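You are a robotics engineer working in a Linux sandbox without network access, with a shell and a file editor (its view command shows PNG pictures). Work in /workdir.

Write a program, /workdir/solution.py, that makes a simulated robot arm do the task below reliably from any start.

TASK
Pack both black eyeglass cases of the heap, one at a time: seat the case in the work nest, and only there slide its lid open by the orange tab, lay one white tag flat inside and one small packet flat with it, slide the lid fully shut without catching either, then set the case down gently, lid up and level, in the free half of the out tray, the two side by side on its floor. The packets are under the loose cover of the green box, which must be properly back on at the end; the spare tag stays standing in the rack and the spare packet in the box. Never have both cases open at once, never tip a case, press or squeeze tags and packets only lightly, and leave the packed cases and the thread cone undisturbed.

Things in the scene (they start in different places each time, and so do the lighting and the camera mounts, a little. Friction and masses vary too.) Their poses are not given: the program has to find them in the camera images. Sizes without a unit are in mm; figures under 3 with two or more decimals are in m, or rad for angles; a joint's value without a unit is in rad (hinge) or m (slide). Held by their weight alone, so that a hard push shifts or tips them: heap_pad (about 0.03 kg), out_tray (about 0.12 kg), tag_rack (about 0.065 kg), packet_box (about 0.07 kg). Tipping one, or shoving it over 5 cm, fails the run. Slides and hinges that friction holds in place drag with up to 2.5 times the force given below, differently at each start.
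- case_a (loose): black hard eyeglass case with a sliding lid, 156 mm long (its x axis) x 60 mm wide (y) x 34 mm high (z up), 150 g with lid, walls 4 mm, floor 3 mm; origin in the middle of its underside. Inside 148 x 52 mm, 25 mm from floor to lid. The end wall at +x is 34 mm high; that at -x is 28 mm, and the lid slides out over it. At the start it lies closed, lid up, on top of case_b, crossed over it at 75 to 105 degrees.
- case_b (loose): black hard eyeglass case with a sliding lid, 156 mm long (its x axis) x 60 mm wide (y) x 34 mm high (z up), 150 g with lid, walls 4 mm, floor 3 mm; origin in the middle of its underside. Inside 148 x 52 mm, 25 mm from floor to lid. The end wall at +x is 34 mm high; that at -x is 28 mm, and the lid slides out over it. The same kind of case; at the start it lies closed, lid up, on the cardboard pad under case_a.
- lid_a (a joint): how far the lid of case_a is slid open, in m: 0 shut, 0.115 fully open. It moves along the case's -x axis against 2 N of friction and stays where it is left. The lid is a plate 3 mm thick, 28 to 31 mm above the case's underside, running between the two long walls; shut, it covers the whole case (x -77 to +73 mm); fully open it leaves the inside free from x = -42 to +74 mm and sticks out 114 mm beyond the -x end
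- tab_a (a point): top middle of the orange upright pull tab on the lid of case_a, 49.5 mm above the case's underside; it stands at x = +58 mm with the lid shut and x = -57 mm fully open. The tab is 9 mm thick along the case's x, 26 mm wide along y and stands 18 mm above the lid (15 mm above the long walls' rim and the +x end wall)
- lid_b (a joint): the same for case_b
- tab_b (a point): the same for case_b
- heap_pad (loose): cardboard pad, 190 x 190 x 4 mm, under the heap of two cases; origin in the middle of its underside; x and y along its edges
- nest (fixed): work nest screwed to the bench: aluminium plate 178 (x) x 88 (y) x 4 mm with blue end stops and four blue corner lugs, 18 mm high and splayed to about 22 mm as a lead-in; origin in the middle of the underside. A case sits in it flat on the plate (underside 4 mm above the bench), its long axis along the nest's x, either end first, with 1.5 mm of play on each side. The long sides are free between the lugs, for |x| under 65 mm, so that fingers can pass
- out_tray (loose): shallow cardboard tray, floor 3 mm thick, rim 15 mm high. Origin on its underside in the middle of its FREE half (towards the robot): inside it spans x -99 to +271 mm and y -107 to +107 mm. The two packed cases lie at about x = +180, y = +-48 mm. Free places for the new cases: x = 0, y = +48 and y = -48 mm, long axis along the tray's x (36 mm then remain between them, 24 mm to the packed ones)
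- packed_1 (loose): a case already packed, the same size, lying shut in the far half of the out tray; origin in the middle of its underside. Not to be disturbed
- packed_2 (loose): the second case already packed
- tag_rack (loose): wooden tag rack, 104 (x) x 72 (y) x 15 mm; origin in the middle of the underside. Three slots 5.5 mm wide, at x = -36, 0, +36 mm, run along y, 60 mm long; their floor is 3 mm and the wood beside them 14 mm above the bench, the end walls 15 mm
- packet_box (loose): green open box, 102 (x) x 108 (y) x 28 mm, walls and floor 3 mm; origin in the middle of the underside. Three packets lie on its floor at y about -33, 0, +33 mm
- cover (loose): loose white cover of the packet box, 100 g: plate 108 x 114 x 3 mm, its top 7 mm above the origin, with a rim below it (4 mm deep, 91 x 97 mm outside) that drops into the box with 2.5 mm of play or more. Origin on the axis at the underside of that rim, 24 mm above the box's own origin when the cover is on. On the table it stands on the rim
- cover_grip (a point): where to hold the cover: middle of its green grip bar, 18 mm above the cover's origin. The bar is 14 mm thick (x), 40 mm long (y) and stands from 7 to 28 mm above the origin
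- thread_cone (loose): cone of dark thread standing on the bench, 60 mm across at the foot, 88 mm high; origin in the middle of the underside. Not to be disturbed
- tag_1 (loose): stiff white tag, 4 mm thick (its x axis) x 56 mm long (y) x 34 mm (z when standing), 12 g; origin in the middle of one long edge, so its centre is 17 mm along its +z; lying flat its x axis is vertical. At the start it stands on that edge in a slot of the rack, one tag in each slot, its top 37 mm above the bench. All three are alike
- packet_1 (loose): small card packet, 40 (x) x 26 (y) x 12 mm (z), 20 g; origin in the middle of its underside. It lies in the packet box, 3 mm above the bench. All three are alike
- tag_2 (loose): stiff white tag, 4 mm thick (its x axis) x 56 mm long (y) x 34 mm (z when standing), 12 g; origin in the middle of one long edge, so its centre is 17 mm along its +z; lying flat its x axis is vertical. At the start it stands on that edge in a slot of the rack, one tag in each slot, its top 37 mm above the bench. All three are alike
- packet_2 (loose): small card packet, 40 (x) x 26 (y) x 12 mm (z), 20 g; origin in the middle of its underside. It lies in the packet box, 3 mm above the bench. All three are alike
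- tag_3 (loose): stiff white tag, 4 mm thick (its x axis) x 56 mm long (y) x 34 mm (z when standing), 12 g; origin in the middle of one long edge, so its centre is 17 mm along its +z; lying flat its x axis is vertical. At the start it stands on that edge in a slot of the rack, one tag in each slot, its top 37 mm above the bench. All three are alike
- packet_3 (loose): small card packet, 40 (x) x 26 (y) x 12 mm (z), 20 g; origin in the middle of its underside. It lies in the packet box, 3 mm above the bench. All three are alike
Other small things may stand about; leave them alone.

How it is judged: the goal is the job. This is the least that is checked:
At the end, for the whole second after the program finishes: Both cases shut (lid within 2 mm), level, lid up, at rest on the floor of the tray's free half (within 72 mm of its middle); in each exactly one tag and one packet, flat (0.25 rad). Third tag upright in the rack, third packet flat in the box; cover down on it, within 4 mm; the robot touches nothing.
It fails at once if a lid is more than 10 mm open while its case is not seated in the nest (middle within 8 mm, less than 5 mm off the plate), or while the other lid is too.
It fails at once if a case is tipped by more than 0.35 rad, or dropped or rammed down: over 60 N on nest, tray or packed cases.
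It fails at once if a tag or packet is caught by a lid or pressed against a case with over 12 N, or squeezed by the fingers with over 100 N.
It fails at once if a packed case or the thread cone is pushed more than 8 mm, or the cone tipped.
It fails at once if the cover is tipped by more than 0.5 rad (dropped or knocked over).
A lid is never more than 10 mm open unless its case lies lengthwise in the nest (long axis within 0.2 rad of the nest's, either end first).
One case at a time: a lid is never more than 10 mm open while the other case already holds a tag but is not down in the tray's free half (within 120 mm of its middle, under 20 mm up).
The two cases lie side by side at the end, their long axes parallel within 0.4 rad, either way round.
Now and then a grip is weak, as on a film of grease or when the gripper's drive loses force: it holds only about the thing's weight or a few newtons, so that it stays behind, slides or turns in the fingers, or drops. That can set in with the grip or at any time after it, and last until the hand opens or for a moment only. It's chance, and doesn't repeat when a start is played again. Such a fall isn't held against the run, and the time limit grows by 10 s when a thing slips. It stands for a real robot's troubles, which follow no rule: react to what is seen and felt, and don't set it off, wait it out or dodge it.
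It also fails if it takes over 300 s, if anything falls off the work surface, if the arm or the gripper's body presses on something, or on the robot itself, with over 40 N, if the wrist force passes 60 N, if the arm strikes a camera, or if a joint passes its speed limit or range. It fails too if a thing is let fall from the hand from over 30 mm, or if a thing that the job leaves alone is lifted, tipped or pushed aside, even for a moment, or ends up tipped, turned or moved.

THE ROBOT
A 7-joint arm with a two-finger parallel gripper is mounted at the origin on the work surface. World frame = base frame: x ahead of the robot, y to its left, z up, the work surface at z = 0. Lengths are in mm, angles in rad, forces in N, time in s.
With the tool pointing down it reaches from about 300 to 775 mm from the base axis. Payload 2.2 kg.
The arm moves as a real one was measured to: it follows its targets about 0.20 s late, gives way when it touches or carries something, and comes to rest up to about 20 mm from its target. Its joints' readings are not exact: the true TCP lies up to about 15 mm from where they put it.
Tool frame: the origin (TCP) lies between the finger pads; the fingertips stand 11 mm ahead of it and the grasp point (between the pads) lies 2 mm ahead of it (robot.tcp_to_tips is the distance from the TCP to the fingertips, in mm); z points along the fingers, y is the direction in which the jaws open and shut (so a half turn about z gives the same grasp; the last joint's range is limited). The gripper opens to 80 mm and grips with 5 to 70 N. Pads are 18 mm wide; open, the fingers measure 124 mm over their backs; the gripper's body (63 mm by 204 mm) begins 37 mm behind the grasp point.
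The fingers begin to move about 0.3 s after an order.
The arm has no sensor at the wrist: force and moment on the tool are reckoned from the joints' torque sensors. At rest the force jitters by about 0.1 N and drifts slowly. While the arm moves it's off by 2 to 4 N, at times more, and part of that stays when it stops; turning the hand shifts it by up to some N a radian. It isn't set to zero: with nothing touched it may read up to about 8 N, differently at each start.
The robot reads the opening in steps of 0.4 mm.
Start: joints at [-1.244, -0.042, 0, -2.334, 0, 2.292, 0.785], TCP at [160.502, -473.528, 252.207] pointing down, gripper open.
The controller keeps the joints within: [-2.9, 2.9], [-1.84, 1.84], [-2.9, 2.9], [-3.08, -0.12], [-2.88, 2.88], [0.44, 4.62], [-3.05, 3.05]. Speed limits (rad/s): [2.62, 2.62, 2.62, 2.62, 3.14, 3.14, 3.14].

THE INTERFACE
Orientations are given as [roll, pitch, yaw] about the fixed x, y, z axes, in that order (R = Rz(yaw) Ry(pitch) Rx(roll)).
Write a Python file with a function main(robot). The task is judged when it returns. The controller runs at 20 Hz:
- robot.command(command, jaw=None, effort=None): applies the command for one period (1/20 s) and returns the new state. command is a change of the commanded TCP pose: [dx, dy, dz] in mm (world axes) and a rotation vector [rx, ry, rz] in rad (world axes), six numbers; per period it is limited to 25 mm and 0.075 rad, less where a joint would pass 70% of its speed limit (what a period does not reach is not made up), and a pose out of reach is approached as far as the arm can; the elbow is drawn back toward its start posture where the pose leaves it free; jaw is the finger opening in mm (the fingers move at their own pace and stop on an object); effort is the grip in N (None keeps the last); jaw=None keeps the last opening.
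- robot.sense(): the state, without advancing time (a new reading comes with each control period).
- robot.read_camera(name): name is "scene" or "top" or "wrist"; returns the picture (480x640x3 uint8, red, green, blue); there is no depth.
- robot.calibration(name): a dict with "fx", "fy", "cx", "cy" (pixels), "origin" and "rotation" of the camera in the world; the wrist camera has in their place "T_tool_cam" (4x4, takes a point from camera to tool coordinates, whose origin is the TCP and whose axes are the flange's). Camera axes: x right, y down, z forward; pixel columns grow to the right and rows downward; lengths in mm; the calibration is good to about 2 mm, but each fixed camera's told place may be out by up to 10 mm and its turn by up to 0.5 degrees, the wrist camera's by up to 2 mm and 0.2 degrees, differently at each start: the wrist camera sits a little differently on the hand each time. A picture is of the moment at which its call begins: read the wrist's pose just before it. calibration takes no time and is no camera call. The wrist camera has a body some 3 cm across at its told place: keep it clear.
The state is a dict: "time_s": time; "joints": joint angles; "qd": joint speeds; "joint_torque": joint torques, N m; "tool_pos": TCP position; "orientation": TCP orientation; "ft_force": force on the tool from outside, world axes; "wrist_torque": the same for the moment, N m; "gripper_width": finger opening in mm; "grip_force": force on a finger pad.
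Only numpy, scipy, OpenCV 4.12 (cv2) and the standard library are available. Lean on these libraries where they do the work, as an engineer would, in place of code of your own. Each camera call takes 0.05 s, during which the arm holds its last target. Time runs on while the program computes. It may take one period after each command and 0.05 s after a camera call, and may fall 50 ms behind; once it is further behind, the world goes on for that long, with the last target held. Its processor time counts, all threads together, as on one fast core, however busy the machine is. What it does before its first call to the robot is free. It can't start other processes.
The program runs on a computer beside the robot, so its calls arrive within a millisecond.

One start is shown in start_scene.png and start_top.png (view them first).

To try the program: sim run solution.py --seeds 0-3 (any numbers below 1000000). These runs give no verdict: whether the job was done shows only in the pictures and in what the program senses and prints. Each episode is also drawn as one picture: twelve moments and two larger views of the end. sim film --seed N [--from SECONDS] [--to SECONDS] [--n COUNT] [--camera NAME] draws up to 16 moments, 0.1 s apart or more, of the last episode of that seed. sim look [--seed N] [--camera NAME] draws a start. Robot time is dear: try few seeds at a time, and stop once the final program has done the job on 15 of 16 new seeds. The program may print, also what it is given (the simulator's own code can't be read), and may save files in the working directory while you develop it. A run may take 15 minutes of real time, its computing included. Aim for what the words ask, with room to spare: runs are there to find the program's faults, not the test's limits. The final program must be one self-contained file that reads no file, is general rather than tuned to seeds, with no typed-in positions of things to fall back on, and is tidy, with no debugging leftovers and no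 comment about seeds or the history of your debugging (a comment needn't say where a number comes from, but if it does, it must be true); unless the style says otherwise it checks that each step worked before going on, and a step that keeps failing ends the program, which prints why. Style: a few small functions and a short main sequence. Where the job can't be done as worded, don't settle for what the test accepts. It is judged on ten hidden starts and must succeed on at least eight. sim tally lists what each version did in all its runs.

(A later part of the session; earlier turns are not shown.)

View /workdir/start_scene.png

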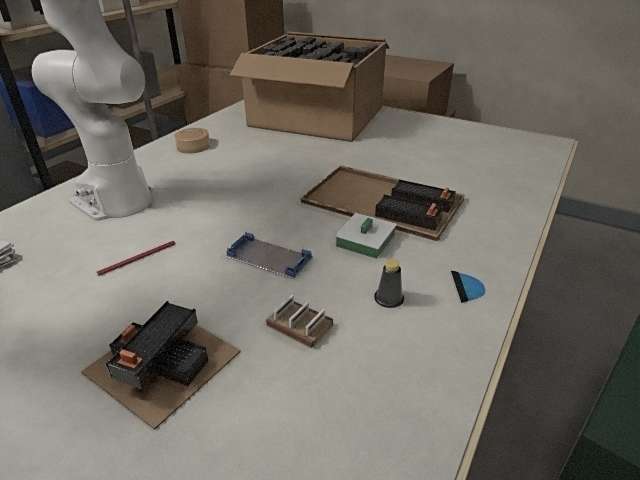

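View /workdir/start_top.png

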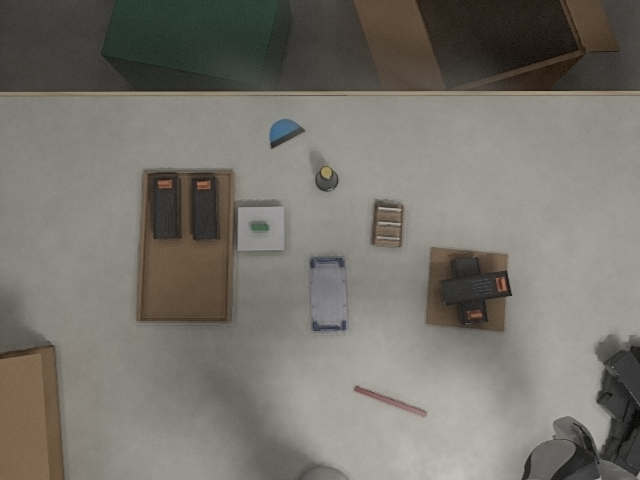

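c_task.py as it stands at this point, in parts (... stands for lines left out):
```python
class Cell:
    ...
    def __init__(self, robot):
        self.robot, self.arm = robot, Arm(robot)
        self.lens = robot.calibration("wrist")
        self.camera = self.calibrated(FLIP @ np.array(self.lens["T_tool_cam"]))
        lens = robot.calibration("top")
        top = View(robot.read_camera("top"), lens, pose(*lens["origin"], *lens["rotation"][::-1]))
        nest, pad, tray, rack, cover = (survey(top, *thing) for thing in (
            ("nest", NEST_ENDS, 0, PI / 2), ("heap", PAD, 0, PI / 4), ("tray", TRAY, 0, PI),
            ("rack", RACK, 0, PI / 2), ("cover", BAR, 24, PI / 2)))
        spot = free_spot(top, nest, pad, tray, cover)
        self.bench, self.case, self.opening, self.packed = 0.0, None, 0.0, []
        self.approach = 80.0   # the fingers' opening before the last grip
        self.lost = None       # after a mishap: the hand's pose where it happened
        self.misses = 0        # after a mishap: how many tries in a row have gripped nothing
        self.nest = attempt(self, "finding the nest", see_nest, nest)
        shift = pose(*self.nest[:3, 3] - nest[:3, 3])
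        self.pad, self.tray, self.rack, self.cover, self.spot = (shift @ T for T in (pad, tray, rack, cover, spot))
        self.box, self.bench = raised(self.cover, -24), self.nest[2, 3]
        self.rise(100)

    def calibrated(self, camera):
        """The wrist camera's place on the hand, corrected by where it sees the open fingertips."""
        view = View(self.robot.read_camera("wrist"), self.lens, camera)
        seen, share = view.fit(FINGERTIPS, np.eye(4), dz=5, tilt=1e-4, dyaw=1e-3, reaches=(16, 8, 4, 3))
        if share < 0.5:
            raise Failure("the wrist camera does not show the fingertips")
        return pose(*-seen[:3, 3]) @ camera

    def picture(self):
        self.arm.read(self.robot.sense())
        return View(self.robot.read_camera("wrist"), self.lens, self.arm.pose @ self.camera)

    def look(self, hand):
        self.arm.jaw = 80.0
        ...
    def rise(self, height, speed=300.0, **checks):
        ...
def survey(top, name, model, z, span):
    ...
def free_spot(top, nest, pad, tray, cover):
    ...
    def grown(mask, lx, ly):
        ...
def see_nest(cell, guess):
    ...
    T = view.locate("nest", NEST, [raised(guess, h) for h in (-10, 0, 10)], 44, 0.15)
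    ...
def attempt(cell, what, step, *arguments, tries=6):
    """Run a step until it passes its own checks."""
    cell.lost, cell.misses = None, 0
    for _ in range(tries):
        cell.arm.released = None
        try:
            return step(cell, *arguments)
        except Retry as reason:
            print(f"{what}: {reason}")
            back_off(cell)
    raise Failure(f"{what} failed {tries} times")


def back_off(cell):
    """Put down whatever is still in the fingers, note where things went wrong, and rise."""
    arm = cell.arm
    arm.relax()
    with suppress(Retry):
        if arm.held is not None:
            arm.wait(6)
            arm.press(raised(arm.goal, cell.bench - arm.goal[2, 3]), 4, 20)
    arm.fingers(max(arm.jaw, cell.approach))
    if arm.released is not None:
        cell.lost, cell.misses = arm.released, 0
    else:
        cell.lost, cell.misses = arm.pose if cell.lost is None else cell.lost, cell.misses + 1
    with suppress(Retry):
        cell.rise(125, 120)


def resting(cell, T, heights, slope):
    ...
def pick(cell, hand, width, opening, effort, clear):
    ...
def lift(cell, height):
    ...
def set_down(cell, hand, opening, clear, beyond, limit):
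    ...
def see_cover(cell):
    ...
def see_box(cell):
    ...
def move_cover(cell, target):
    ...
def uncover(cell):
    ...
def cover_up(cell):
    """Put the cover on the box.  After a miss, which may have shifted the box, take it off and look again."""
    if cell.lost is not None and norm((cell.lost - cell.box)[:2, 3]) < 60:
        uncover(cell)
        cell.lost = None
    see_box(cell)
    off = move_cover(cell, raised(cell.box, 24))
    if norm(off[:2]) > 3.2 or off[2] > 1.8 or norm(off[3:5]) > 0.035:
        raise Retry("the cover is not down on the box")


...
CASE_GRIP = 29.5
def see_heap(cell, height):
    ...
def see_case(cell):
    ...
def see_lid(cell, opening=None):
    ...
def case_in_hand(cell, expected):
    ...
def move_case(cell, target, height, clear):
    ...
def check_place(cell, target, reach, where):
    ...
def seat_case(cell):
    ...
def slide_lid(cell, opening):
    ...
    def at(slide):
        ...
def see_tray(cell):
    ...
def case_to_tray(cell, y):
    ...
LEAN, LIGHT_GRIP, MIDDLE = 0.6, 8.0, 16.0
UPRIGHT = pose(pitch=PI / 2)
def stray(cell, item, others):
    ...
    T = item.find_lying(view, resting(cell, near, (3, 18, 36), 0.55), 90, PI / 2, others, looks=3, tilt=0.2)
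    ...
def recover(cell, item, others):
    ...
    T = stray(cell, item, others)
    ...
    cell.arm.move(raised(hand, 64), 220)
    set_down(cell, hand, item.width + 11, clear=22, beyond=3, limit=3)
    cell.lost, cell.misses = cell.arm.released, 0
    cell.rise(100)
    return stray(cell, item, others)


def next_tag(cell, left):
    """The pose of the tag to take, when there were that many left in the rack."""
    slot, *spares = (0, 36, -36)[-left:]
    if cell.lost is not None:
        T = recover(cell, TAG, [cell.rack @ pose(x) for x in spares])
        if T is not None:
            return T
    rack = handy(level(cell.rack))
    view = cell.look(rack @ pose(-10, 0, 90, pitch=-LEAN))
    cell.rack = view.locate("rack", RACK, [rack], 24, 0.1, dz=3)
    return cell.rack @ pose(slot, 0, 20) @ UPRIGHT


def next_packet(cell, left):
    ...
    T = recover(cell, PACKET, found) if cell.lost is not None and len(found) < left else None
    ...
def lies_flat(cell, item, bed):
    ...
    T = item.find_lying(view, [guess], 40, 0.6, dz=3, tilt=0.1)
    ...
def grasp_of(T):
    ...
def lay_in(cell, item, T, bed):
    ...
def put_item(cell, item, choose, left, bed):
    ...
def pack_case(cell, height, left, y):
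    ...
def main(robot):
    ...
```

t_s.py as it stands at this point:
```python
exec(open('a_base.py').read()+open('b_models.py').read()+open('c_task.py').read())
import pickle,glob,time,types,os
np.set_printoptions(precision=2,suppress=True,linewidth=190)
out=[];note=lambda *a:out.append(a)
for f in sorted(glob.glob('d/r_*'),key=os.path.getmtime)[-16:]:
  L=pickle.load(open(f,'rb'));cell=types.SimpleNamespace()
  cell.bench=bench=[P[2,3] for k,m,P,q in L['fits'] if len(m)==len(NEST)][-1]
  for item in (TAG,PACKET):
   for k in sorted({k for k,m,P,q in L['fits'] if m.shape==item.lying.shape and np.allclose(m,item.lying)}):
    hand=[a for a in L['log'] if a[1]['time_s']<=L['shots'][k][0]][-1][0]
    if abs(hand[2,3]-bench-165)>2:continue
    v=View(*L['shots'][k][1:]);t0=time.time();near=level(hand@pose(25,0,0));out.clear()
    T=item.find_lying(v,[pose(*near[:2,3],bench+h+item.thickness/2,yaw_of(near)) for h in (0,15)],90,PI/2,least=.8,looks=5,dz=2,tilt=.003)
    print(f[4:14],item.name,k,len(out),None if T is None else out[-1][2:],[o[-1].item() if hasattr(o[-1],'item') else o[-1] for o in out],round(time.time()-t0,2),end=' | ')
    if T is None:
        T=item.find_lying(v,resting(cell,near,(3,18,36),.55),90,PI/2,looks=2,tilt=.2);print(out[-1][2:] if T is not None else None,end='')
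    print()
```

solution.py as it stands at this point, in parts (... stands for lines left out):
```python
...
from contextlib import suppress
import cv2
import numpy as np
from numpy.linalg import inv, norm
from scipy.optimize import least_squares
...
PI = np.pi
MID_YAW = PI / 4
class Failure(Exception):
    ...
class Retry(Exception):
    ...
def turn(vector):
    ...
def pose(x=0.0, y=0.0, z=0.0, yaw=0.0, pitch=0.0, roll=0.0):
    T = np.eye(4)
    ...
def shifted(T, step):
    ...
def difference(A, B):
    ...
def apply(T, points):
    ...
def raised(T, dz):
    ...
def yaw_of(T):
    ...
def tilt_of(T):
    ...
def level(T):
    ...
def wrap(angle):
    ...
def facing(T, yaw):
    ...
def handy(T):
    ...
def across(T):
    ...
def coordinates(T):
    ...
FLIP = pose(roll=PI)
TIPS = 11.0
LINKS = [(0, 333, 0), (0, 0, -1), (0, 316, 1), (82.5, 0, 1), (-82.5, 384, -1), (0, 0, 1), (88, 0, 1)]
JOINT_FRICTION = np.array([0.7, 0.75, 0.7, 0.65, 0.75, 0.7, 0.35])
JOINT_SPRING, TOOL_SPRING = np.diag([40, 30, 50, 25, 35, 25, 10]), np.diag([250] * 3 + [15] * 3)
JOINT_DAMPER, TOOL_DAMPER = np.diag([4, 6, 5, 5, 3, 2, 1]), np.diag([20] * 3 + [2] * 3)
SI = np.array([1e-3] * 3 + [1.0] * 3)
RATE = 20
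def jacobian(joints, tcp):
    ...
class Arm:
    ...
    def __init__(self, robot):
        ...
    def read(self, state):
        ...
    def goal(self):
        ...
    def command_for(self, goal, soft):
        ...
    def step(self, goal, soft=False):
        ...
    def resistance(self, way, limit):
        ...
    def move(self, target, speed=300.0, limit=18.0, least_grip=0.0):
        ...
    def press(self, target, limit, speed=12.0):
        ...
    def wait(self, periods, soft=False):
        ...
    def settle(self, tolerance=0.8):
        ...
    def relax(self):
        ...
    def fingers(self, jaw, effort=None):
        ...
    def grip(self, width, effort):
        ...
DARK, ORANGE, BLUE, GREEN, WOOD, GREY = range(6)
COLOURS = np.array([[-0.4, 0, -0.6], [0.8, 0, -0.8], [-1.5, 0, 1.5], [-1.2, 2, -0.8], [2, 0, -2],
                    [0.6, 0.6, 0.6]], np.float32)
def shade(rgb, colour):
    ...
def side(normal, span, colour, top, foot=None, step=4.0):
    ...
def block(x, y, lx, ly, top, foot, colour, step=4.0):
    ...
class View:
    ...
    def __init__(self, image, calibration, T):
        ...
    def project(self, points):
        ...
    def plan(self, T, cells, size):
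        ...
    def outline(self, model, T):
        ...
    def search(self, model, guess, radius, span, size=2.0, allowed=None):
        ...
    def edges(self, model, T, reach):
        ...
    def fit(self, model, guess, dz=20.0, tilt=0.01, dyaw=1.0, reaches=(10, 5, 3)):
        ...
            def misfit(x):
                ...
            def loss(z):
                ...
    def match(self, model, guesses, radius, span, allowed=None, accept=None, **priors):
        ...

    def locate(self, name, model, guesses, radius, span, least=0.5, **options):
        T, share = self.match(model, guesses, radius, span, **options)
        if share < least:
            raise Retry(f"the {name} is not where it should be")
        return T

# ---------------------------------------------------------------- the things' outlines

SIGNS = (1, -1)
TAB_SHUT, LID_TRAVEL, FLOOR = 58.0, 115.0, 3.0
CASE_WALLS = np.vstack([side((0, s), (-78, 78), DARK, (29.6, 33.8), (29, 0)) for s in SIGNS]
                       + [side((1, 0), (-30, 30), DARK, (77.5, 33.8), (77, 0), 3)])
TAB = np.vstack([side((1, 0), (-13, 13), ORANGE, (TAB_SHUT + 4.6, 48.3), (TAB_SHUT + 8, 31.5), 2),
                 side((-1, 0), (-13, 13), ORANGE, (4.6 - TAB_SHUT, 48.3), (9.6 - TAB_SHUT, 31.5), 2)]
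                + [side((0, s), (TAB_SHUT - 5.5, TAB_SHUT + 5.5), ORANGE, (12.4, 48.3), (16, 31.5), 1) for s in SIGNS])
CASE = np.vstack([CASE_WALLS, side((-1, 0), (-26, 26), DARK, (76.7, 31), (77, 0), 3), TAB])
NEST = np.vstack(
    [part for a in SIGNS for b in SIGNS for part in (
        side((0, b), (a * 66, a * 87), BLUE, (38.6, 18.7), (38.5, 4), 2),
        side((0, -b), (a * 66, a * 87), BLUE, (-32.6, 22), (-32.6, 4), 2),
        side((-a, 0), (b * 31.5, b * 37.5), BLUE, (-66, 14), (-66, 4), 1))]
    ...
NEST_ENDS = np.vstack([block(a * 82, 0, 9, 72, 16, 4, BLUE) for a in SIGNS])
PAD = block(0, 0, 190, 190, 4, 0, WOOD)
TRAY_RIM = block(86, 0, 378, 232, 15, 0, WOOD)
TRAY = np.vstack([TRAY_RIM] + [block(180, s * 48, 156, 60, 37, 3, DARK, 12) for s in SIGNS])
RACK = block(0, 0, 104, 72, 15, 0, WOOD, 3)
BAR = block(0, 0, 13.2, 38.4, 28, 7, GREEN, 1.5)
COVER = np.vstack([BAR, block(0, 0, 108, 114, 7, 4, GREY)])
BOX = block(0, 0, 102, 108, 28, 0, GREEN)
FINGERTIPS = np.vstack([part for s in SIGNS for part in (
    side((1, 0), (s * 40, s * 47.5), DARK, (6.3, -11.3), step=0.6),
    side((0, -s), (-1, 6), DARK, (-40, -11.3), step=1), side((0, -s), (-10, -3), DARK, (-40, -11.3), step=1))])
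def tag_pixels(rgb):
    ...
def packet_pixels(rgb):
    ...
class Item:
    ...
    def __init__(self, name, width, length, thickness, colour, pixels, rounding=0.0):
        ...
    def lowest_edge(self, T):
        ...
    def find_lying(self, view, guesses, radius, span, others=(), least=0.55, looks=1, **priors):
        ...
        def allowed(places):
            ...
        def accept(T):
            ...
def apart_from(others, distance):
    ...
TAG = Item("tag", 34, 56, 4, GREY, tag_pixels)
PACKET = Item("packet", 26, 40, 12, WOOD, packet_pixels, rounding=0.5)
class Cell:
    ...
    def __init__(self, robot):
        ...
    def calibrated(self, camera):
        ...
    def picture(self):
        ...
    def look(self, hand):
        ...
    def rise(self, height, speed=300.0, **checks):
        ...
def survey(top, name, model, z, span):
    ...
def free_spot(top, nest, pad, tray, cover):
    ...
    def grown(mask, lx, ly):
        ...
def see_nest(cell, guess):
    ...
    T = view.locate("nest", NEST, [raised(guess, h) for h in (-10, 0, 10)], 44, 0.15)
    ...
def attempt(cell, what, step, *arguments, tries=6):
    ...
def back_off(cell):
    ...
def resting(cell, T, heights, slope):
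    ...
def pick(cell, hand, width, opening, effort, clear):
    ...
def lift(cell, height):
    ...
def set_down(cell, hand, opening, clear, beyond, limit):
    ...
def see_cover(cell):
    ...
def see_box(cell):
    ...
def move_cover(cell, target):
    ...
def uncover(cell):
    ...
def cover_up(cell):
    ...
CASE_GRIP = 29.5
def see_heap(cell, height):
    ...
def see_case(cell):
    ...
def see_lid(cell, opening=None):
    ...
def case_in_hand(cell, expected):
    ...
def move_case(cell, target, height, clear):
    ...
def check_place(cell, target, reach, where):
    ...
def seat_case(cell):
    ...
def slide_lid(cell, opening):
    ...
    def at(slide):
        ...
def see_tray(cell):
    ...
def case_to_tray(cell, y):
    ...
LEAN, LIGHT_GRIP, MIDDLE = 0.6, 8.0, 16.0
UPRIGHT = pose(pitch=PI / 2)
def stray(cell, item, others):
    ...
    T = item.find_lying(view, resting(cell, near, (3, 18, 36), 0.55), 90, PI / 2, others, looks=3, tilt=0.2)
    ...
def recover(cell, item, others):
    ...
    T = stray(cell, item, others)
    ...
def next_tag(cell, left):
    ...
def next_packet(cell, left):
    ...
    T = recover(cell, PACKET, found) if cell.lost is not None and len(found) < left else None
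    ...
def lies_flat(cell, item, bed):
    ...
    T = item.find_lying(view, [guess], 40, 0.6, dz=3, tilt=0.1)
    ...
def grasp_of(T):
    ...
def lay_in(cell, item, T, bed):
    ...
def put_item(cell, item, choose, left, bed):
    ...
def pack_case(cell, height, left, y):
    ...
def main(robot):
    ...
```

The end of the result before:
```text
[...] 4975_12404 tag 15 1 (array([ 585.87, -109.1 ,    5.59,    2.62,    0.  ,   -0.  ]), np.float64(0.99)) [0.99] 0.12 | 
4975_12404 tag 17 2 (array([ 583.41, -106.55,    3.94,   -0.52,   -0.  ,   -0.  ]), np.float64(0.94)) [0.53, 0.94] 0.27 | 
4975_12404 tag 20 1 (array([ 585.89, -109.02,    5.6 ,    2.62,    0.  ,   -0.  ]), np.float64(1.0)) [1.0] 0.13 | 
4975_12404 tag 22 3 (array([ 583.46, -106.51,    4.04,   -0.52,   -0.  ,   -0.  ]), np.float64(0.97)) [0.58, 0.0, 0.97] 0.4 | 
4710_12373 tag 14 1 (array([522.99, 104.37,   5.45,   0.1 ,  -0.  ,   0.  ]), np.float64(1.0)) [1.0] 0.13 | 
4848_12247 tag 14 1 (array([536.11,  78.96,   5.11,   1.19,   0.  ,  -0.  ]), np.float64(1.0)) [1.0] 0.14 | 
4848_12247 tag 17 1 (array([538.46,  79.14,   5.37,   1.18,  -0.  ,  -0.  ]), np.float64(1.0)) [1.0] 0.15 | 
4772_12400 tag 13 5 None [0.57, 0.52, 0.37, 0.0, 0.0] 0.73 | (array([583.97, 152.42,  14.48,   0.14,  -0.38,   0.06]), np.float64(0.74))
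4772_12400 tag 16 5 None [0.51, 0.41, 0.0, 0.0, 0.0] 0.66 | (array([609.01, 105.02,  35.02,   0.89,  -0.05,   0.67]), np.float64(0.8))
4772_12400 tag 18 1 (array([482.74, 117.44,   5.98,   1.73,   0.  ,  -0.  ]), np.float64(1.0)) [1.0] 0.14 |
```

```bash
cd /workdir && sed -i 's/np.allclose(m,item.lying)/np.allclose(m[:,:9],item.lying[:,:9])/' t_s.py && python3 t_s.py | head -24; python3 - <<'E'
s=open('/workdir/c_task.py').read()
a=s.index('def stray');b=s.index('def next_tag')
s=s[:a]+'''def lying_near(cell, item, view, T, radius, span, others, guesses):
    """The item's pose in a view: flat on the bench or the rack near T if that fits well, else near the guesses."""
    flats = [pose(*T[:2, 3], cell.bench + h + item.thickness / 2, yaw_of(T)) for h in (0, 15)]
    flat = item.find_lying(view, flats, radius, span, others, least=0.84, looks=4, dz=1.5, tilt=0.003)
    return item.find_lying(view, guesses, radius, span, others, looks=2, tilt=0.2) if flat is None else flat


def stray(cell, item, others):
    """Search for an item round the place where it was lost; None if it is not seen there."""
    near = pose(*cell.lost[:2, 3], cell.bench, yaw_of(cell.lost) + cell.misses * PI / 2)
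    view = cell.look(handy(near) @ pose(-25, 0, 165))
    T = lying_near(cell, item, view, near, 90, PI / 2, others, resting(cell, near, (3, 18, 36), 0.55))
    if T is not None:
        view = cell.look(handy(level(T)) @ pose(-50, 0, 85))
        T = lying_near(cell, item, view, T, 14, 0.15, (), [T, level(T)])
    in_case = (abs(apply(inv(cell.case), near[:3, 3])[:2]) < (78, 30)).all()
    if T is None and (in_case or item is PACKET):
        view = cell.look(across(level(cell.case)) @ pose(-60, 0, 90)) if in_case else view
        guesses = resting(cell, near, (16, 26), 0.3)
        T, share = view.match(item.standing, guesses, 20 if in_case else 90, PI / 2, apart_from(others, 18), tilt=0.1)
        note("   standing", coordinates(T).round(2), share)
        return T @ UPRIGHT if share > 0.8 else None
    return T


def recover(cell, item, others):
    """Find a lost item.  If its ends were out of reach, first move it by its sides to the open bench."""
    T = stray(cell, item, others)
    if T is None:
        return None
    cell.sightings += 1
    if cell.sightings % 2:
        return T
    pick(cell, grasp_of(T @ pose(yaw=PI / 2)), item.width, item.width + 11, LIGHT_GRIP, clear=28)
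    lift(cell, 75)
    hand = handy(cell.nest @ pose(0, np.copysign(135, (inv(cell.nest) @ T)[1, 3]), TIPS))
    cell.arm.move(raised(hand, 64), 220)
    set_down(cell, hand, item.width + 11, clear=22, beyond=3, limit=3)
    cell.note_loss(cell.arm.released)
    cell.rise(100)
    return recover(cell, item, others)


'''+s[b:]
def R(a,b):
    global s
    assert s.count(a)==1,a
    s=s.replace(a,b)
R('''        self.lost = None       # after a mishap: the hand's pose where it happened
        self.misses = 0        # after a mishap: how many tries in a row have gripped nothing
''','''        self.note_loss(None)
''')
R('''    def picture(self):''','''    def note_loss(self, hand):
        self.lost = hand       # the hand's pose at the last mishap, or None
        self.misses = 0        # tries since then that gripped nothing
        self.sightings = 0     # times since then that the lost item was found

    def picture(self):''')
R("    cell.lost, cell.misses = None, 0\n","    cell.note_loss(None)\n")
R('''        cell.lost, cell.misses = arm.released, 0
    else:''','''        cell.note_loss(arm.released)
    else:''')
R("        cell.lost = None\n","        cell.note_loss(None)\n")
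open('/workdir/c_task.py','w').write(s)
E
```

```text
5018_12427 tag 21 2 (array([587.95, -94.71,   6.15,   0.8 ,  -0.  ,   0.  ]), np.float64(0.98)) [0.0, 0.98] 0.27 | 
5018_12427 tag 23 1 (array([589.18, -95.63,   6.62,   0.8 ,   0.  ,  -0.  ]), np.float64(1.0)) [1.0] 0.13 | 
5018_12427 tag 25 2 (array([592.9 , -88.06,   6.47,   0.8 ,  -0.  ,   0.  ]), np.float64(1.0)) [0.0, 1.0] 0.26 | 
5018_12427 tag 27 1 (array([594.27, -85.15,   6.69,   0.71,  -0.  ,  -0.  ]), np.float64(1.0)) [1.0] 0.14 | 
5018_12427 tag 29 1 (array([593.06, -83.2 ,   6.8 ,   0.71,  -0.  ,   0.  ]), np.float64(1.0)) [1.0] 0.13 | 
4989_12416 tag 22 1 (array([656.7 , 133.37,  24.39,   0.13,  -0.  ,  -0.  ]), np.float64(0.91)) [0.91] 0.13 | 
4989_12416 tag 24 1 (array([657.69, 132.04,  23.86,   0.14,  -0.  ,  -0.  ]), np.float64(1.0)) [1.0] 0.14 | 
4989_12416 tag 26 1 (array([654.48, 134.29,  24.18,   0.11,  -0.  ,  -0.  ]), np.float64(0.93)) [0.93] 0.15 | 
4989_12416 tag 28 1 (array([655.54, 133.  ,  23.97,   0.12,  -0.  ,  -0.  ]), np.float64(1.0)) [1.0] 0.13 | 
4989_12416 tag 30 5 None [0.76, 0.0, 0.28, 0.0, 0.0] 0.7 | (array([657.24, 135.11,  47.07,   0.07,   0.48,  -0.02]), np.float64(0.93))
4821_12251 tag 17 5 None [0.49, 0.0, 0.0, 0.0, 0.0] 0.71 | (array([618.73, 113.89,  26.96,   0.78,  -0.01,   0.76]), np.float64(0.95))
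4821_12251 tag 19 5 None [0.52, 0.57, 0.0, 0.0, 0.0] 0.72 | (array([616.93, 116.4 ,  33.41,   0.77,  -0.01,   0.65]), np.float64(0.86))
4821_12251 tag 21 1 (array([516.16, 135.24,   6.78,  -1.57,  -0.  ,   0.  ]), np.float64(1.0)) [1.0] 0.13 | 
4821_12251 tag 45 1 (array([564.85,  71.9 ,   7.2 ,   1.13,   0.  ,   0.  ]), np.float64(1.0)) [1.0] 0.12 | 
4821_12251 packet 26 1 (array([610.08, -64.39,  12.96,   1.35,   0.  ,  -0.  ]), np.float64(0.84)) [0.84] 0.08 | 
4975_12404 tag 13 3 (array([ 583.31, -107.43,    3.29,   -0.52,   -0.  ,   -0.  ]), np.float64(0.93)) [0.47, 0.0, 0.93] 0.4 | 
4975_12404 tag 15 1 (array([ 585.87, -109.1 ,    5.59,    2.62,    0.  ,   -0.  ]), np.float64(0.99)) [0.99] 0.13 | 
4975_12404 tag 17 2 (array([ 583.41, -106.55,    3.94,   -0.52,   -0.  ,   -0.  ]), np.float64(0.94)) [0.53, 0.94] 0.25 | 
4975_12404 tag 20 1 (array([ 585.89, -109.02,    5.6 ,    2.62,    0.  ,   -0.  ]), np.float64(1.0)) [1.0] 0.13 | 
4975_12404 tag 22 3 (array([ 583.46, -106.51,    4.04,   -0.52,   -0.  ,   -0.  ]), np.float64(0.97)) [0.58, 0.0, 0.97] 0.37 | 
4710_12373 tag 14 1 (array([522.99, 104.37,   5.45,   0.1 ,  -0.  ,   0.  ]), np.float64(1.0)) [1.0] 0.14 | 
4848_12247 tag 14 1 (array([536.11,  78.96,   5.11,   1.19,   0.  ,  -0.  ]), np.float64(1.0)) [1.0] 0.13 | 
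4848_12247 tag 17 1 (array([538.46,  79.14,   5.37,   1.18,  -0.  ,  -0.  ]), np.float64(1.0)) [1.0] 0.14 | 
4772_12400 tag 13 5 None [0.57, 0.52, 0.37, 0.0, 0.0] 0.72 | (array([583.97, 152.42,  14.48,   0.14,  -0.38,   0.06]), np.float64(0.74))
```

```bash
cd /workdir && sed -i 's/least=0.84, looks=4/least=0.8, looks=4/; s/note_loss/mishap_at/g' c_task.py && cat > mk.sh <<'E'
cat a_base.py b_models.py c_task.py | grep -v -E '^\s*note\(' > solution.py; cat a_base.py b_models.py c_task.py hooks.py $1 > dev.py
E
python3 - <<'E'
s=open('/workdir/b_models.py').read()
s=s.replace('\n# ---------------------------------------------------------------- the things','\n\n# ---------------------------------------------------------------- the things',1).rstrip('\n')+'\n'
open('/workdir/b_models.py','w').write(s)
E
sh mk.sh; wc -l solution.py; python3 -m pyflakes solution.py; python3 -m pycodestyle --max-line-length=120 solution.py | head; awk 'length>120{print FILENAME":"FNR": "length}' solution.py; grep -n -i -E "note\(|debug|seed" solution.py
python3 - <<'E'
import ast,re
s=open('/workdir/solution.py').read();t=ast.parse(s)
names={n.id for n in ast.walk(t) if isinstance(n,ast.Name) and isinstance(n.ctx,ast.Store)}|{n.name for n in ast.walk(t) if isinstance(n,(ast.FunctionDef,ast.ClassDef))}|{n.attr for n in ast.walk(t) if isinstance(n,ast.Attribute) and isinstance(n.ctx,ast.Store)}
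print([n for n in names if len(re.findall(r'\b'+n+r'\b',s))<2])
E
sim run solution.py --seeds 100-103
```

```text
943 solution.py
['main']
seed 100: ran (90.31 s, 11.56 s of it while the program computed)
  peaks (forces smoothed over 0.04 s; joint_speed as a share of its limit): {'wrist_N': 12.98, 'joint_speed': 0.69}
  printed:
    laying in the tag: the rack is not where it should be
    laying in the tag: the rack is not where it should be
    laying in the tag: the rack is not where it should be
    laying in the tag: the rack is not where it should be
    laying in the tag: the rack is not where it should be
    laying in the tag: the rack is not where it should be
    Stopped: laying in the tag failed 6 times
seed 101: ran (185.2 s, 2.05 s of it while the program computed)
  peaks (forces smoothed over 0.04 s; joint_speed as a share of its limit): {'wrist_N': 12.87, 'joint_speed': 0.54}
  printed:
    Both cases are packed.
seed 102: ran (195.19 s, 3.09 s of it while the program computed)
  peaks (forces smoothed over 0.04 s; joint_speed as a share of its limit): {'wrist_N': 10.04, 'joint_speed': 0.46}
  printed:
    putting the case in the tray: the grip has gone weak
    Both cases are packed.
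seed 103: ran (205.84 s, 4.39 s of it while the program computed)
  peaks (forces smoothed over 0.04 s; joint_speed as a share of its limit): {'wrist_N': 12.47, 'joint_speed': 0.54}
  printed:
    seating the case: the grip has gone weak
    seating the case: the grip has gone weak
    Both cases are packed.
seed 100 drawn, picture: /workdir/pics/film_56_100.png
seed 101 drawn, picture: /workdir/pics/film_56_101.png
seed 102 drawn, picture: /workdir/pics/film_56_102.png
seed 103 drawn, picture: /workdir/pics/film_56_103.png
4 run
python3.13: No module named pycodestyle
```

View /workdir/pics/film_56_100.png

```bash
cd /workdir && sim look --seed 100 --camera top; sim film --seed 100 --from 44 --to 56 --n 6 --camera wrist
```

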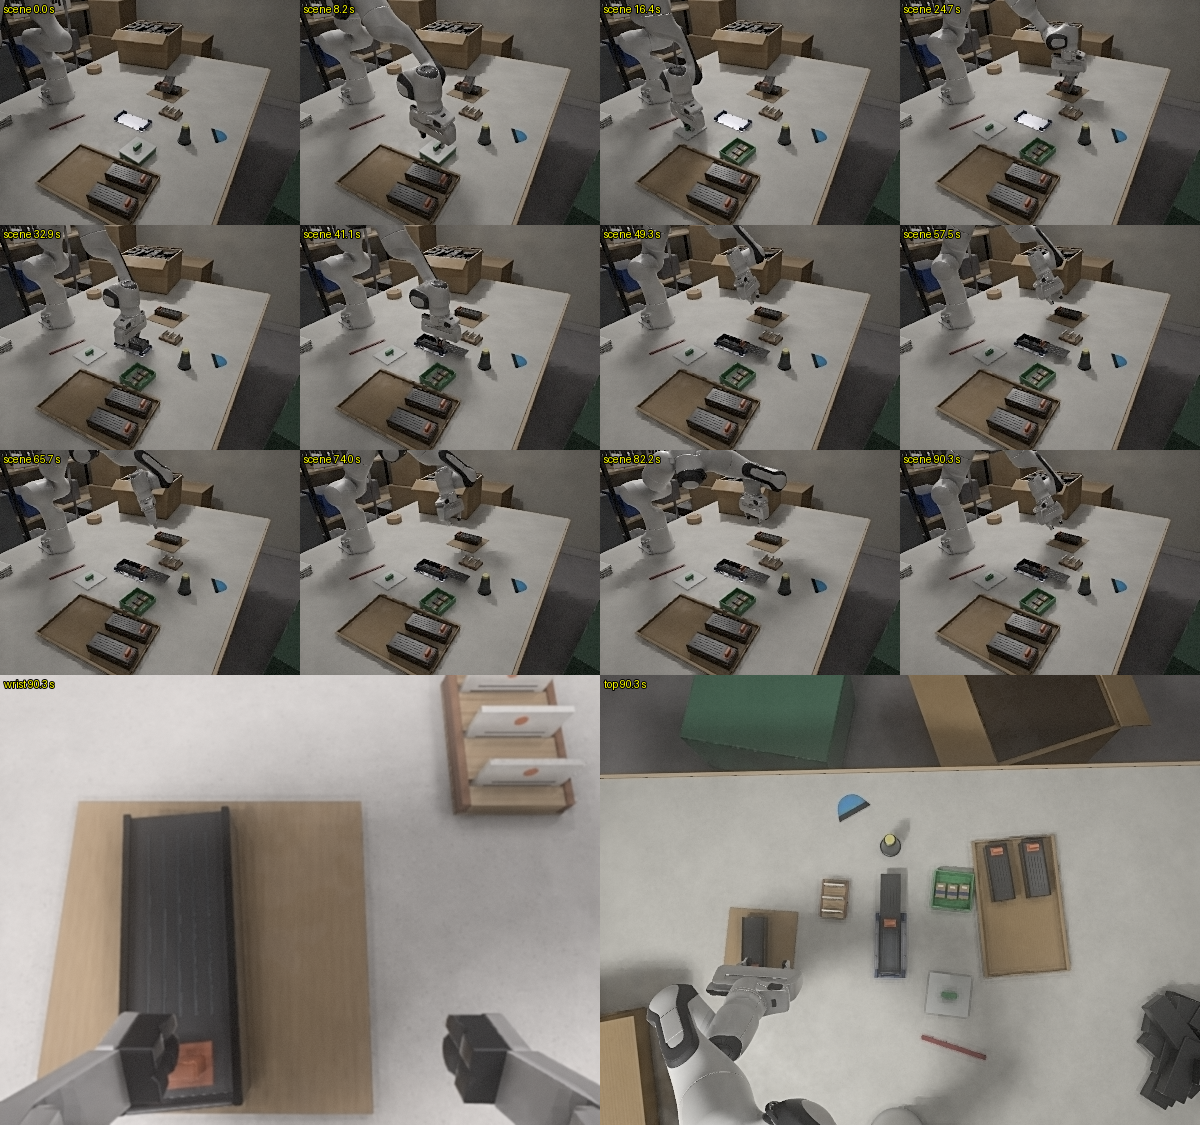

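```text
picture: /workdir/pics/look_10.png
picture: /workdir/pics/part_1_100.png
```

```bash
cd /workdir && python3 -c "
import cv2,pickle,glob,numpy as np
print(cv2.imread('pics/look_10.png').shape)
for f in glob.glob('d/s_*.pk')[:12]:
    c=pickle.load(open(f,'rb'))[0]['top'];print(np.round(c['origin']),np.round(c['rotation'],3),round(c['fx'],1))
"; mkdir -p tops; time (for s in 100 $(seq 300 359); do p=$(sim look --seed $s --camera top | sed 's/picture: //'); mv $p tops/$s.png; done); ls tops | wc -l
```

```text
(480, 640, 3)
[ 497.    4. 1231.] [-3.037 -0.028 -1.549] 493.0
[ 458.  -13. 1217.] [-3.004  0.013 -1.539] 493.0
[ 4.630e+02 -1.000e+00  1.232e+03] [-3.011  0.006 -1.591] 493.0
[ 478.   14. 1241.] [-3.015 -0.026 -1.557] 493.0
[ 502.  -15. 1243.] [-3.06  -0.006 -1.547] 493.0
[ 4.780e+02 -1.000e+00  1.238e+03] [-3.010e+00 -2.000e-03 -1.599e+00] 493.0
[ 500.  -16. 1227.] [-3.035 -0.005 -1.557] 493.0
[ 469.  -11. 1244.] [-3.02   0.014 -1.576] 493.0
[ 485.  -13. 1214.] [-3.021e+00 -2.000e-03 -1.581e+00] 493.0
[ 475.    9. 1222.] [-3.024 -0.017 -1.59 ] 493.0
[ 464.  -15. 1233.] [-3.009  0.015 -1.561] 493.0
[ 490.   -3. 1242.] [-3.046  0.006 -1.547] 493.0
61

real	2m8.571s
user	0m2.297s
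sys	0m0.611s
```

```bash
cd /workdir && cat > t_sv.py <<'E'
exec(open('a_base.py').read()+open('b_models.py').read()+open('c_task.py').read())
import glob,pickle,time,sys
from multiprocessing import Pool
def draw(view,model,T,im,col=(0,255,0)):
    for u in view.project(apply(T,view.outline(model,T))): cv2.circle(im,(int(u[0]*8),int(u[1]*8)),6,col,-1,16,3)
c=pickle.load(open(glob.glob('d/s_*.pk')[0],'rb'))[0]['top']
def one(f):
    im=cv2.imread(f);v=View(im[...,::-1],c,pose(480,0,1230,-1.57,0,-3.025));o=f;R={}
    for n,m,z,span in (("nest", NEST_ENDS, 0, PI / 2), ("heap", PAD, 0, PI / 4), ("tray", TRAY, 0, PI),("rack", RACK, 0, PI / 2), ("cover", BAR, 24, PI / 2)):
        T,s=v.search(m,pose(480,0,z),480,span,size=4.)
        T2,s2=v.search(m,pose(480,0,z),480,span,size=4.,allowed=apart_from([T],{'tray':150,'heap':120}.get(n,60)))
        T,q=v.fit(m,T,dz=.1,tilt=1e-4,reaches=(3,2));T2,q2=v.fit(m,T2,dz=.1,tilt=1e-4,reaches=(3,2));draw(v,m,T,im);draw(v,m,T2,im,(0,0,255));R[n]=T
        o+=f' | {n} {T[0,3]:4.0f},{T[1,3]:4.0f} {s:.2f}/{s2:.2f} {q:.2f}/{q2:.2f}'
    try: S=free_spot(v,R['nest'],R['heap'],R['tray'],R['cover']);draw(v,COVER,S,im,(255,0,0))
    except Failure: o+=' NOSPOT'
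    cv2.putText(im,f,(100,130),0,.7,(0,255,255),2)
    return o,im[100:440,80:560]
if __name__=='__main__':
    r=Pool(4).map(one,sorted(glob.glob('tops/*.png')))
    for o,_ in r:print(o[5:])
    I=[i for _,i in r]
    for p in range(3):cv2.imwrite(f'sv{p}.png',np.vstack([np.hstack(I[i:i+4]) for i in range(p*20,p*20+20,4)]))
E
python3 t_sv.py
```

```text
100.png | nest  499,  22 0.35/0.27 0.76/0.14 | heap  502, 383 0.70/0.51 0.91/0.37 | tray  524,-337 0.75/0.61 0.95/0.80 | rack  456, 327 0.74/0.70 0.69/1.00 | cover  648,-144 0.91/0.35 1.00/0.58
300.png | nest  496, -16 0.35/0.27 0.81/0.20 | heap  524,-360 0.88/0.61 0.95/0.47 | tray  513, 345 0.81/0.68 0.80/0.66 | rack  659, 152 0.68/0.58 1.00/0.47 | cover  642,-156 0.72/0.39 1.00/0.47
301.png | nest  463,  -7 0.54/0.30 0.71/0.44 | heap  498,-348 0.95/0.65 0.97/0.51 | tray  471, 363 0.91/0.75 0.98/0.81 | rack  619,-138 0.95/0.72 1.00/0.58 | cover  626, 167 0.93/0.52 1.00/0.63
302.png | nest  483,  28 0.59/0.31 0.66/0.42 | heap  492,-357 0.90/0.56 0.90/0.51 | tray  490, 390 0.84/0.72 0.85/0.69 | rack  642,-133 0.86/0.80 1.00/0.61 | cover  641, 172 0.95/0.15 1.00/0.00
303.png | nest  512,  17 0.49/0.29 0.81/0.40 | heap  533,-350 0.93/0.66 0.93/0.63 | tray  511, 384 0.84/0.72 0.86/0.76 | rack  665, 181 0.86/0.70 1.00/0.50 | cover  659,-128 0.97/0.45 1.00/0.39
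304.png | nest  496, -19 0.37/0.26 0.80/0.21 | heap  501, 371 0.79/0.63 0.92/0.57 | tray  504,-362 0.77/0.63 0.90/0.77 | rack  642,-171 0.72/0.65 1.00/0.62 | cover  639, 166 0.79/0.33 1.00/0.47
305.png | nest  503,  19 0.53/0.30 0.62/0.41 | heap  482,-338 0.93/0.56 0.97/0.50 | tray  522, 392 0.95/0.75 0.88/0.66 | rack  661, 162 0.93/0.70 1.00/0.61 | cover  632,-152 0.96/0.51 1.00/0.61
306.png | nest  487,  -2 0.34/0.29 0.81/0.23 | heap  530,-355 0.90/0.57 0.97/0.48 | tray  490, 352 0.73/0.62 0.91/0.79 | rack  648,-170 0.89/0.65 1.00/0.51 | cover  642, 167 0.84/0.42 1.00/0.55
307.png | nest  468,   1 0.41/0.28 0.57/0.17 | heap  476, 357 0.87/0.56 0.93/0.50 | tray  487,-391 0.81/0.69 0.87/0.67 | rack  641,-154 0.82/0.81 1.00/0.56 | cover  625, 139 0.82/0.40 1.00/0.61
308.png | nest  500,   8 0.46/0.31 0.68/0.14 | heap  504,-374 0.97/0.55 0.93/0.51 | tray  519, 373 0.82/0.71 0.84/0.66 | rack  659,-158 0.79/0.73 1.00/0.54 | cover  658, 156 0.92/0.51 1.00/0.69
309.png | nest  513,  40 0.44/0.30 0.81/0.21 | heap  500, 375 0.91/0.69 0.92/0.51 | tray  509,-328 0.89/0.74 0.68/0.56 | rack  664,-126 0.88/0.77 1.00/0.60 | cover  658, 171 0.94/0.52 1.00/0.76
310.png | nest  490,  -4 0.52/0.31 0.81/0.14 | heap  512, 362 0.85/0.53 0.95/0.51 | tray  509,-388 0.80/0.67 0.56/0.42 | rack  658, 138 0.85/0.76 1.00/0.56 | cover  655,-177 0.90/0.54 1.00/0.74
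311.png | nest  463,  -8 0.48/0.30 0.81/0.14 | heap  476, 360 0.80/0.62 0.91/0.52 | tray  471,-357 0.81/0.71 0.93/0.81 | rack  632,-148 0.80/0.68 1.00/0.68 | cover  636, 155 0.78/0.46 1.00/0.50
312.png | nest  502,   9 0.50/0.27 0.74/0.40 | heap  517, 376 0.91/0.63 1.00/0.48 | tray  504,-354 0.99/0.77 0.97/0.81 | rack  638,-140 0.87/0.77 1.00/0.60 | cover  641, 172 0.96/0.21 1.00/0.31
313.png | nest  482,  26 0.54/0.32 0.82/0.14 | heap  483, 384 0.91/0.56 0.93/0.50 | tray  489,-344 0.90/0.74 0.91/0.81 | rack  625,-142 0.90/0.81 1.00/0.68 | cover  633, 167 0.91/0.52 1.00/0.56
314.png | nest  488,   6 0.39/0.30 0.80/0.16 | heap  508,-357 0.88/0.58 0.96/0.51 | tray  516, 375 0.77/0.66 0.99/0.81 | rack  642, 164 0.87/0.59 1.00/0.50 | cover  645,-157 0.90/0.46 1.00/0.60
315.png | nest  486,   2 0.40/0.23 0.66/0.41 | heap  503, 366 0.95/0.59 1.00/0.50 | tray  507,-366 0.84/0.75 0.96/0.81 | rack  644,-153 0.83/0.64 1.00/0.50 | cover  632, 141 0.88/0.20 1.00/0.29
316.png | nest  486,  36 0.55/0.31 0.81/0.42 | heap  513, 365 0.84/0.59 0.93/0.51 | tray  481,-332 0.82/0.65 0.88/0.71 | rack  625,-130 0.88/0.77 1.00/0.60 | cover  645, 168 0.96/0.37 1.00/0.56
317.png | nest  479,   8 0.41/0.28 0.82/0.15 | heap  488,-344 0.89/0.67 0.94/0.50 | tray  512, 366 0.85/0.71 0.78/0.64 | rack  639, 160 0.74/0.74 1.00/0.69 | cover  640,-144 0.85/0.37 1.00/0.48
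318.png | nest  513, -12 0.31/0.28 0.55/0.15 | heap  516, 361 0.83/0.59 0.93/0.51 | tray  519,-375 0.78/0.62 0.83/0.64 | rack  649, 158 0.83/0.65 1.00/0.52 | cover  649,-163 0.85/0.36 1.00/0.45
319.png | nest  472,  11 0.48/0.32 0.81/0.14 | heap  482,-357 0.84/0.59 1.00/0.51 | tray  480, 378 0.84/0.70 0.97/0.80 | rack  631, 172 0.79/0.70 1.00/0.72 | cover  637,-155 0.94/0.54 1.00/0.81
320.png | nest  467,  -3 0.60/0.33 0.84/0.41 | heap  475,-366 0.97/0.65 0.94/0.50 | tray  509, 364 0.86/0.73 0.82/0.64 | rack  636, 156 0.86/0.67 1.00/0.50 | cover  620,-155 0.87/0.29 1.00/0.45
321.png | nest  464,  15 0.44/0.30 0.51/0.12 | heap  474,-329 0.95/0.56 0.96/0.54 | tray  499, 404 0.81/0.69 0.81/0.65 | rack  635, 178 0.86/0.78 1.00/0.64 | cover  612,-149 0.91/0.51 1.00/0.61
322.png | nest  464,  27 0.29/0.26 0.62/0.14 | heap  495,-358 0.92/0.52 0.93/0.50 | tray  483, 379 0.74/0.64 0.90/0.77 | rack  627, 180 0.79/0.62 1.00/0.55 | cover  621,-152 0.81/0.37 1.00/0.55
323.png | nest  522,  -6 0.56/0.33 0.76/0.42 | heap  505,-367 0.88/0.55 0.96/0.50 | tray  516, 366 0.83/0.71 0.94/0.80 | rack  670,-156 0.81/0.63 1.00/0.59 | cover  651, 138 0.96/0.54 1.00/0.73
324.png | nest  495, -21 0.47/0.30 0.78/0.41 | heap  526,-360 0.84/0.61 0.95/0.52 | tray  497, 343 0.88/0.67 0.69/0.52 | rack  653, 150 0.90/0.71 1.00/0.51 | cover  644,-160 0.94/0.48 1.00/0.60
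325.png | nest  484,   4 0.40/0.29 0.79/0.14 | heap  486, 356 0.86/0.53 0.93/0.50 | tray  487,-385 0.78/0.65 0.87/0.71 | rack  646,-170 0.85/0.74 1.00/0.57 | cover  639, 147 0.81/0.44 1.00/0.58
326.png | nest  495,  16 0.43/0.29 0.81/0.14 | heap  470, 377 0.87/0.65 0.93/0.51 | tray  503,-333 0.82/0.67 0.56/0.50 | rack  518, 323 0.86/0.80 0.80/1.00 | cover  629, 186 0.90/0.48 1.00/0.60
327.png | nest  478,   3 0.45/0.28 0.81/0.41 | heap  485, 370 0.82/0.60 0.91/0.51 | tray  503,-350 0.86/0.68 0.77/0.61 | rack  622, 182 0.78/0.62 1.00/0.53 | cover  633,-133 0.92/0.38 1.00/0.60
328.png | nest  508,  -1 0.64/0.35 0.61/0.42 | heap  531, 358 0.92/0.54 0.97/0.50 | tray  518,-367 0.83/0.70 0.72/0.55 | rack  654, 149 0.91/0.64 1.00/0.53 | cover  641,-162 0.93/0.50 1.00/0.61
329.png | nest  491,  24 0.30/0.28 0.72/0.16 | heap  493,-332 0.82/0.53 0.69/0.45 | tray  483, 366 0.79/0.63 0.94/0.81 | rack  622,-150 0.76/0.61 1.00/0.61 | cover  638, 175 0.87/0.37 1.00/0.52
330.png | nest  496,   1 0.56/0.32 0.66/0.12 | heap  533, 373 0.88/0.62 0.99/0.59 | tray  519,-384 0.74/0.65 0.79/0.65 | rack  646, 154 0.80/0.72 1.00/0.72 | cover  642,-159 0.98/0.54 1.00/0.61
331.png | nest  491,  15 0.56/0.33 0.82/0.41 | heap  522,-345 0.89/0.64 0.84/0.50 | tray  489, 364 0.85/0.69 0.81/0.60 | rack  644,-126 0.79/0.60 1.00/0.59 | cover  649, 167 0.91/0.40 1.00/0.48
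332.png | nest  480,  19 0.40/0.21 0.82/0.41 | heap  471, 368 0.87/0.65 0.93/0.50 | tray  479,-367 0.77/0.69 0.93/0.81 | rack  514, 311 0.82/0.80 0.67/0.66 | cover  628, 166 0.85/0.23 1.00/0.32
333.png | nest  473,  -4 0.32/0.26 0.66/0.25 | heap  503,-374 0.79/0.61 0.94/0.50 | tray  517, 359 0.80/0.70 0.96/0.81 | rack  630, 148 0.85/0.58 1.00/0.55 | cover  644,-176 0.72/0.33 1.00/0.48
334.png | nest  485,   3 0.37/0.20 0.82/0.42 | heap  487, 348 0.82/0.54 0.92/0.44 | tray  475,-378 0.84/0.67 0.97/0.81 | rack  613,-175 0.83/0.74 1.00/0.61 | cover  634, 134 0.84/0.10 1.00/0.00
335.png | nest  493,   7 0.54/0.31 0.85/0.20 | heap  517,-352 0.92/0.67 0.85/0.50 | tray  484, 368 0.89/0.73 0.86/0.78 | rack  632, 171 0.86/0.66 1.00/0.51 | cover  636,-152 0.98/0.53 1.00/0.71
336.png | nest  492,  -9 0.56/0.35 0.84/0.42 | heap  516,-369 0.89/0.64 0.94/0.50 | tray  511, 341 0.86/0.71 0.80/0.70 | rack  645,-170 0.96/0.64 1.00/0.53 | cover  650, 156 0.95/0.40 1.00/0.39
337.png | nest  480,  -2 0.55/0.29 0.69/0.42 | heap  491,-348 0.95/0.59 0.98/0.50 | tray  480, 370 0.93/0.77 0.97/0.81 | rack  630,-146 0.82/0.73 1.00/0.68 | cover  623, 176 0.86/0.17 1.00/0.32
338.png | nest  497,  30 0.36/0.22 0.76/0.40 | heap  507,-345 0.86/0.64 0.96/0.60 | tray  525, 395 0.81/0.70 0.91/0.81 | rack  639, 163 0.85/0.59 1.00/0.58 | cover  637,-130 0.87/0.13 1.00/0.00
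339.png | nest  505,  -1 0.46/0.28 0.80/0.14 | heap  500,-350 0.82/0.69 0.93/0.65 | tray  509, 374 0.67/0.60 0.83/0.66 | rack  650, 154 0.79/0.63 1.00/0.53 | cover  641,-150 0.89/0.39 1.00/0.40
340.png | nest  499,  16 0.36/0.29 0.80/0.12 | heap  527, 387 0.84/0.54 0.92/0.50 | tray  524,-337 0.86/0.69 0.96/0.81 | rack  644, 175 0.72/0.57 1.00/0.59 | cover  647,-132 0.84/0.35 1.00/0.48
341.png | nest  513,  -3 0.30/0.17 0.79/0.40 | heap  491,-372 0.87/0.60 0.90/0.34 | tray  521, 357 0.80/0.65 0.95/0.78 | rack  647, 138 0.71/0.63 1.00/0.49 | cover  647,-149 0.67/0.31 1.00/0.39
342.png | nest  461,  13 0.57/0.32 0.82/0.41 | heap  483, 385 0.88/0.63 0.93/0.32 | tray  487,-320 0.83/0.67 0.64/0.47 | rack  629, 176 0.89/0.83 1.00/0.31 | cover  627,-140 0.90/0.21 1.00/0.32
343.png | nest  463,  11 0.59/0.31 0.79/0.15 | heap  491, 351 0.88/0.56 0.93/0.50 | tray  488,-367 0.85/0.71 0.96/0.81 | rack  629,-156 0.91/0.78 1.00/0.59 | cover  622, 166 0.97/0.53 1.00/0.74
344.png | nest  461,  21 0.35/0.21 0.56/0.39 | heap  494, 375 0.84/0.59 0.91/0.55 | tray  488,-336 0.84/0.68 0.95/0.79 | rack  614, 172 0.81/0.74 1.00/0.50 | cover  617,-136 0.82/0.16 1.00/0.31
345.png | nest  491,  14 0.49/0.31 0.65/0.41 | heap  508,-319 0.86/0.62 1.00/0.63 | tray  505, 390 0.84/0.69 0.84/0.67 | rack  637, 178 0.90/0.75 1.00/0.75 | cover  632,-136 0.91/0.50 1.00/0.63
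346.png | nest  501,   4 0.32/0.28 0.79/0.14 | heap  522, 368 0.74/0.62 0.87/0.50 | tray  506,-353 0.81/0.66 0.93/0.77 | rack  662,-147 0.70/0.65 1.00/0.63 | cover  671, 165 0.80/0.42 1.00/0.47
347.png | nest  505, -17 0.49/0.28 0.82/0.12 | heap  502, 370 0.87/0.66 0.93/0.57 | tray  530,-349 0.93/0.72 0.96/0.81 | rack  662,-147 0.86/0.71 1.00/0.53 | cover  652, 160 0.90/0.46 1.00/0.40
348.png | nest  512, -18 0.54/0.33 0.54/0.42 | heap  518,-396 0.96/0.66 0.67/0.59 | tray  503, 358 0.87/0.76 0.91/0.77 | rack  648, 157 0.84/0.71 1.00/0.58 | cover  643,-180 0.93/0.39 1.00/0.50
349.png | nest  479,  -5 0.44/0.28 0.54/0.39 | heap  491, 367 0.89/0.60 0.92/0.62 | tray  492,-371 0.86/0.71 0.88/0.65 | rack  635, 147 0.88/0.67 1.00/0.66 | cover  627,-156 0.93/0.41 1.00/0.53
350.png | nest  499,  12 0.47/0.30 0.84/0.12 | heap  507,-341 0.94/0.66 0.97/0.50 | tray  528, 372 0.86/0.74 0.91/0.81 | rack  648,-143 0.83/0.80 1.00/0.53 | cover  658, 161 0.98/0.53 1.00/0.77
351.png | nest  807, 102 0.30/0.29 0.16/0.30 | heap  486, 354 0.82/0.63 0.91/0.66 | tray  484,-388 0.87/0.69 0.96/0.81 | rack  610,-151 0.81/0.67 1.00/0.71 | cover  613, 140 0.86/0.42 1.00/0.58
352.png | nest  481,  -6 0.38/0.29 0.55/0.26 | heap  497,-383 0.91/0.56 0.76/0.50 | tray  478, 351 0.80/0.68 0.98/0.81 | rack  620,-175 0.93/0.65 1.00/0.66 | cover  619, 136 0.87/0.41 1.00/0.56
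353.png | nest  495,   2 0.45/0.30 0.79/0.16 | heap  521, 346 0.83/0.58 0.80/0.50 | tray  535,-373 0.89/0.73 0.94/0.81 | rack  663, 149 0.84/0.79 1.00/0.65 | cover  648,-163 0.90/0.52 1.00/0.77
354.png | nest  499,  17 0.40/0.25 0.79/0.41 | heap  535,-358 0.94/0.61 0.95/0.63 | tray  512, 357 0.85/0.71 0.97/0.81 | rack  670,-137 0.75/0.68 1.00/0.47 | cover  640, 164 0.77/0.12 1.00/0.00
355.png | nest  471,  15 0.38/0.28 0.78/0.14 | heap  477, 381 0.91/0.53 1.00/0.50 | tray  474,-364 0.86/0.69 0.92/0.79 | rack  614,-138 0.77/0.66 1.00/0.60 | cover  635, 159 0.88/0.39 1.00/0.58
356.png | nest  496,  23 0.59/0.31 0.84/0.42 | heap  497,-344 0.89/0.60 0.99/0.51 | tray  497, 365 0.90/0.72 0.95/0.81 | rack  633, 169 0.78/0.68 1.00/0.65 | cover  644,-158 0.84/0.53 1.00/0.74
357.png | nest  485,  20 0.38/0.20 0.80/0.41 | heap  473,-367 0.85/0.57 0.93/0.50 | tray  500, 368 0.69/0.60 0.83/0.70 | rack  657, 149 0.77/0.67 1.00/0.67 | cover  638,-146 0.85/0.24 1.00/0.37
358.png | nest  463,  15 0.27/0.26 0.66/0.11 | heap  469,-388 0.60/0.45 0.64/0.82 | tray  478,-363 0.74/0.60 0.95/0.81 | rack  631,-138 0.62/0.49 1.00/0.60 | cover  636, 182 0.71/0.33 1.00/0.47
359.png | nest  475, -13 0.53/0.33 0.66/0.42 | heap  503, 360 0.85/0.64 0.89/0.67 | tray  501,-368 0.68/0.60 0.76/0.52 | rack  628,-171 0.83/0.77 1.00/0.66 | cover  638, 139 0.93/0.25 1.00/0.32
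```

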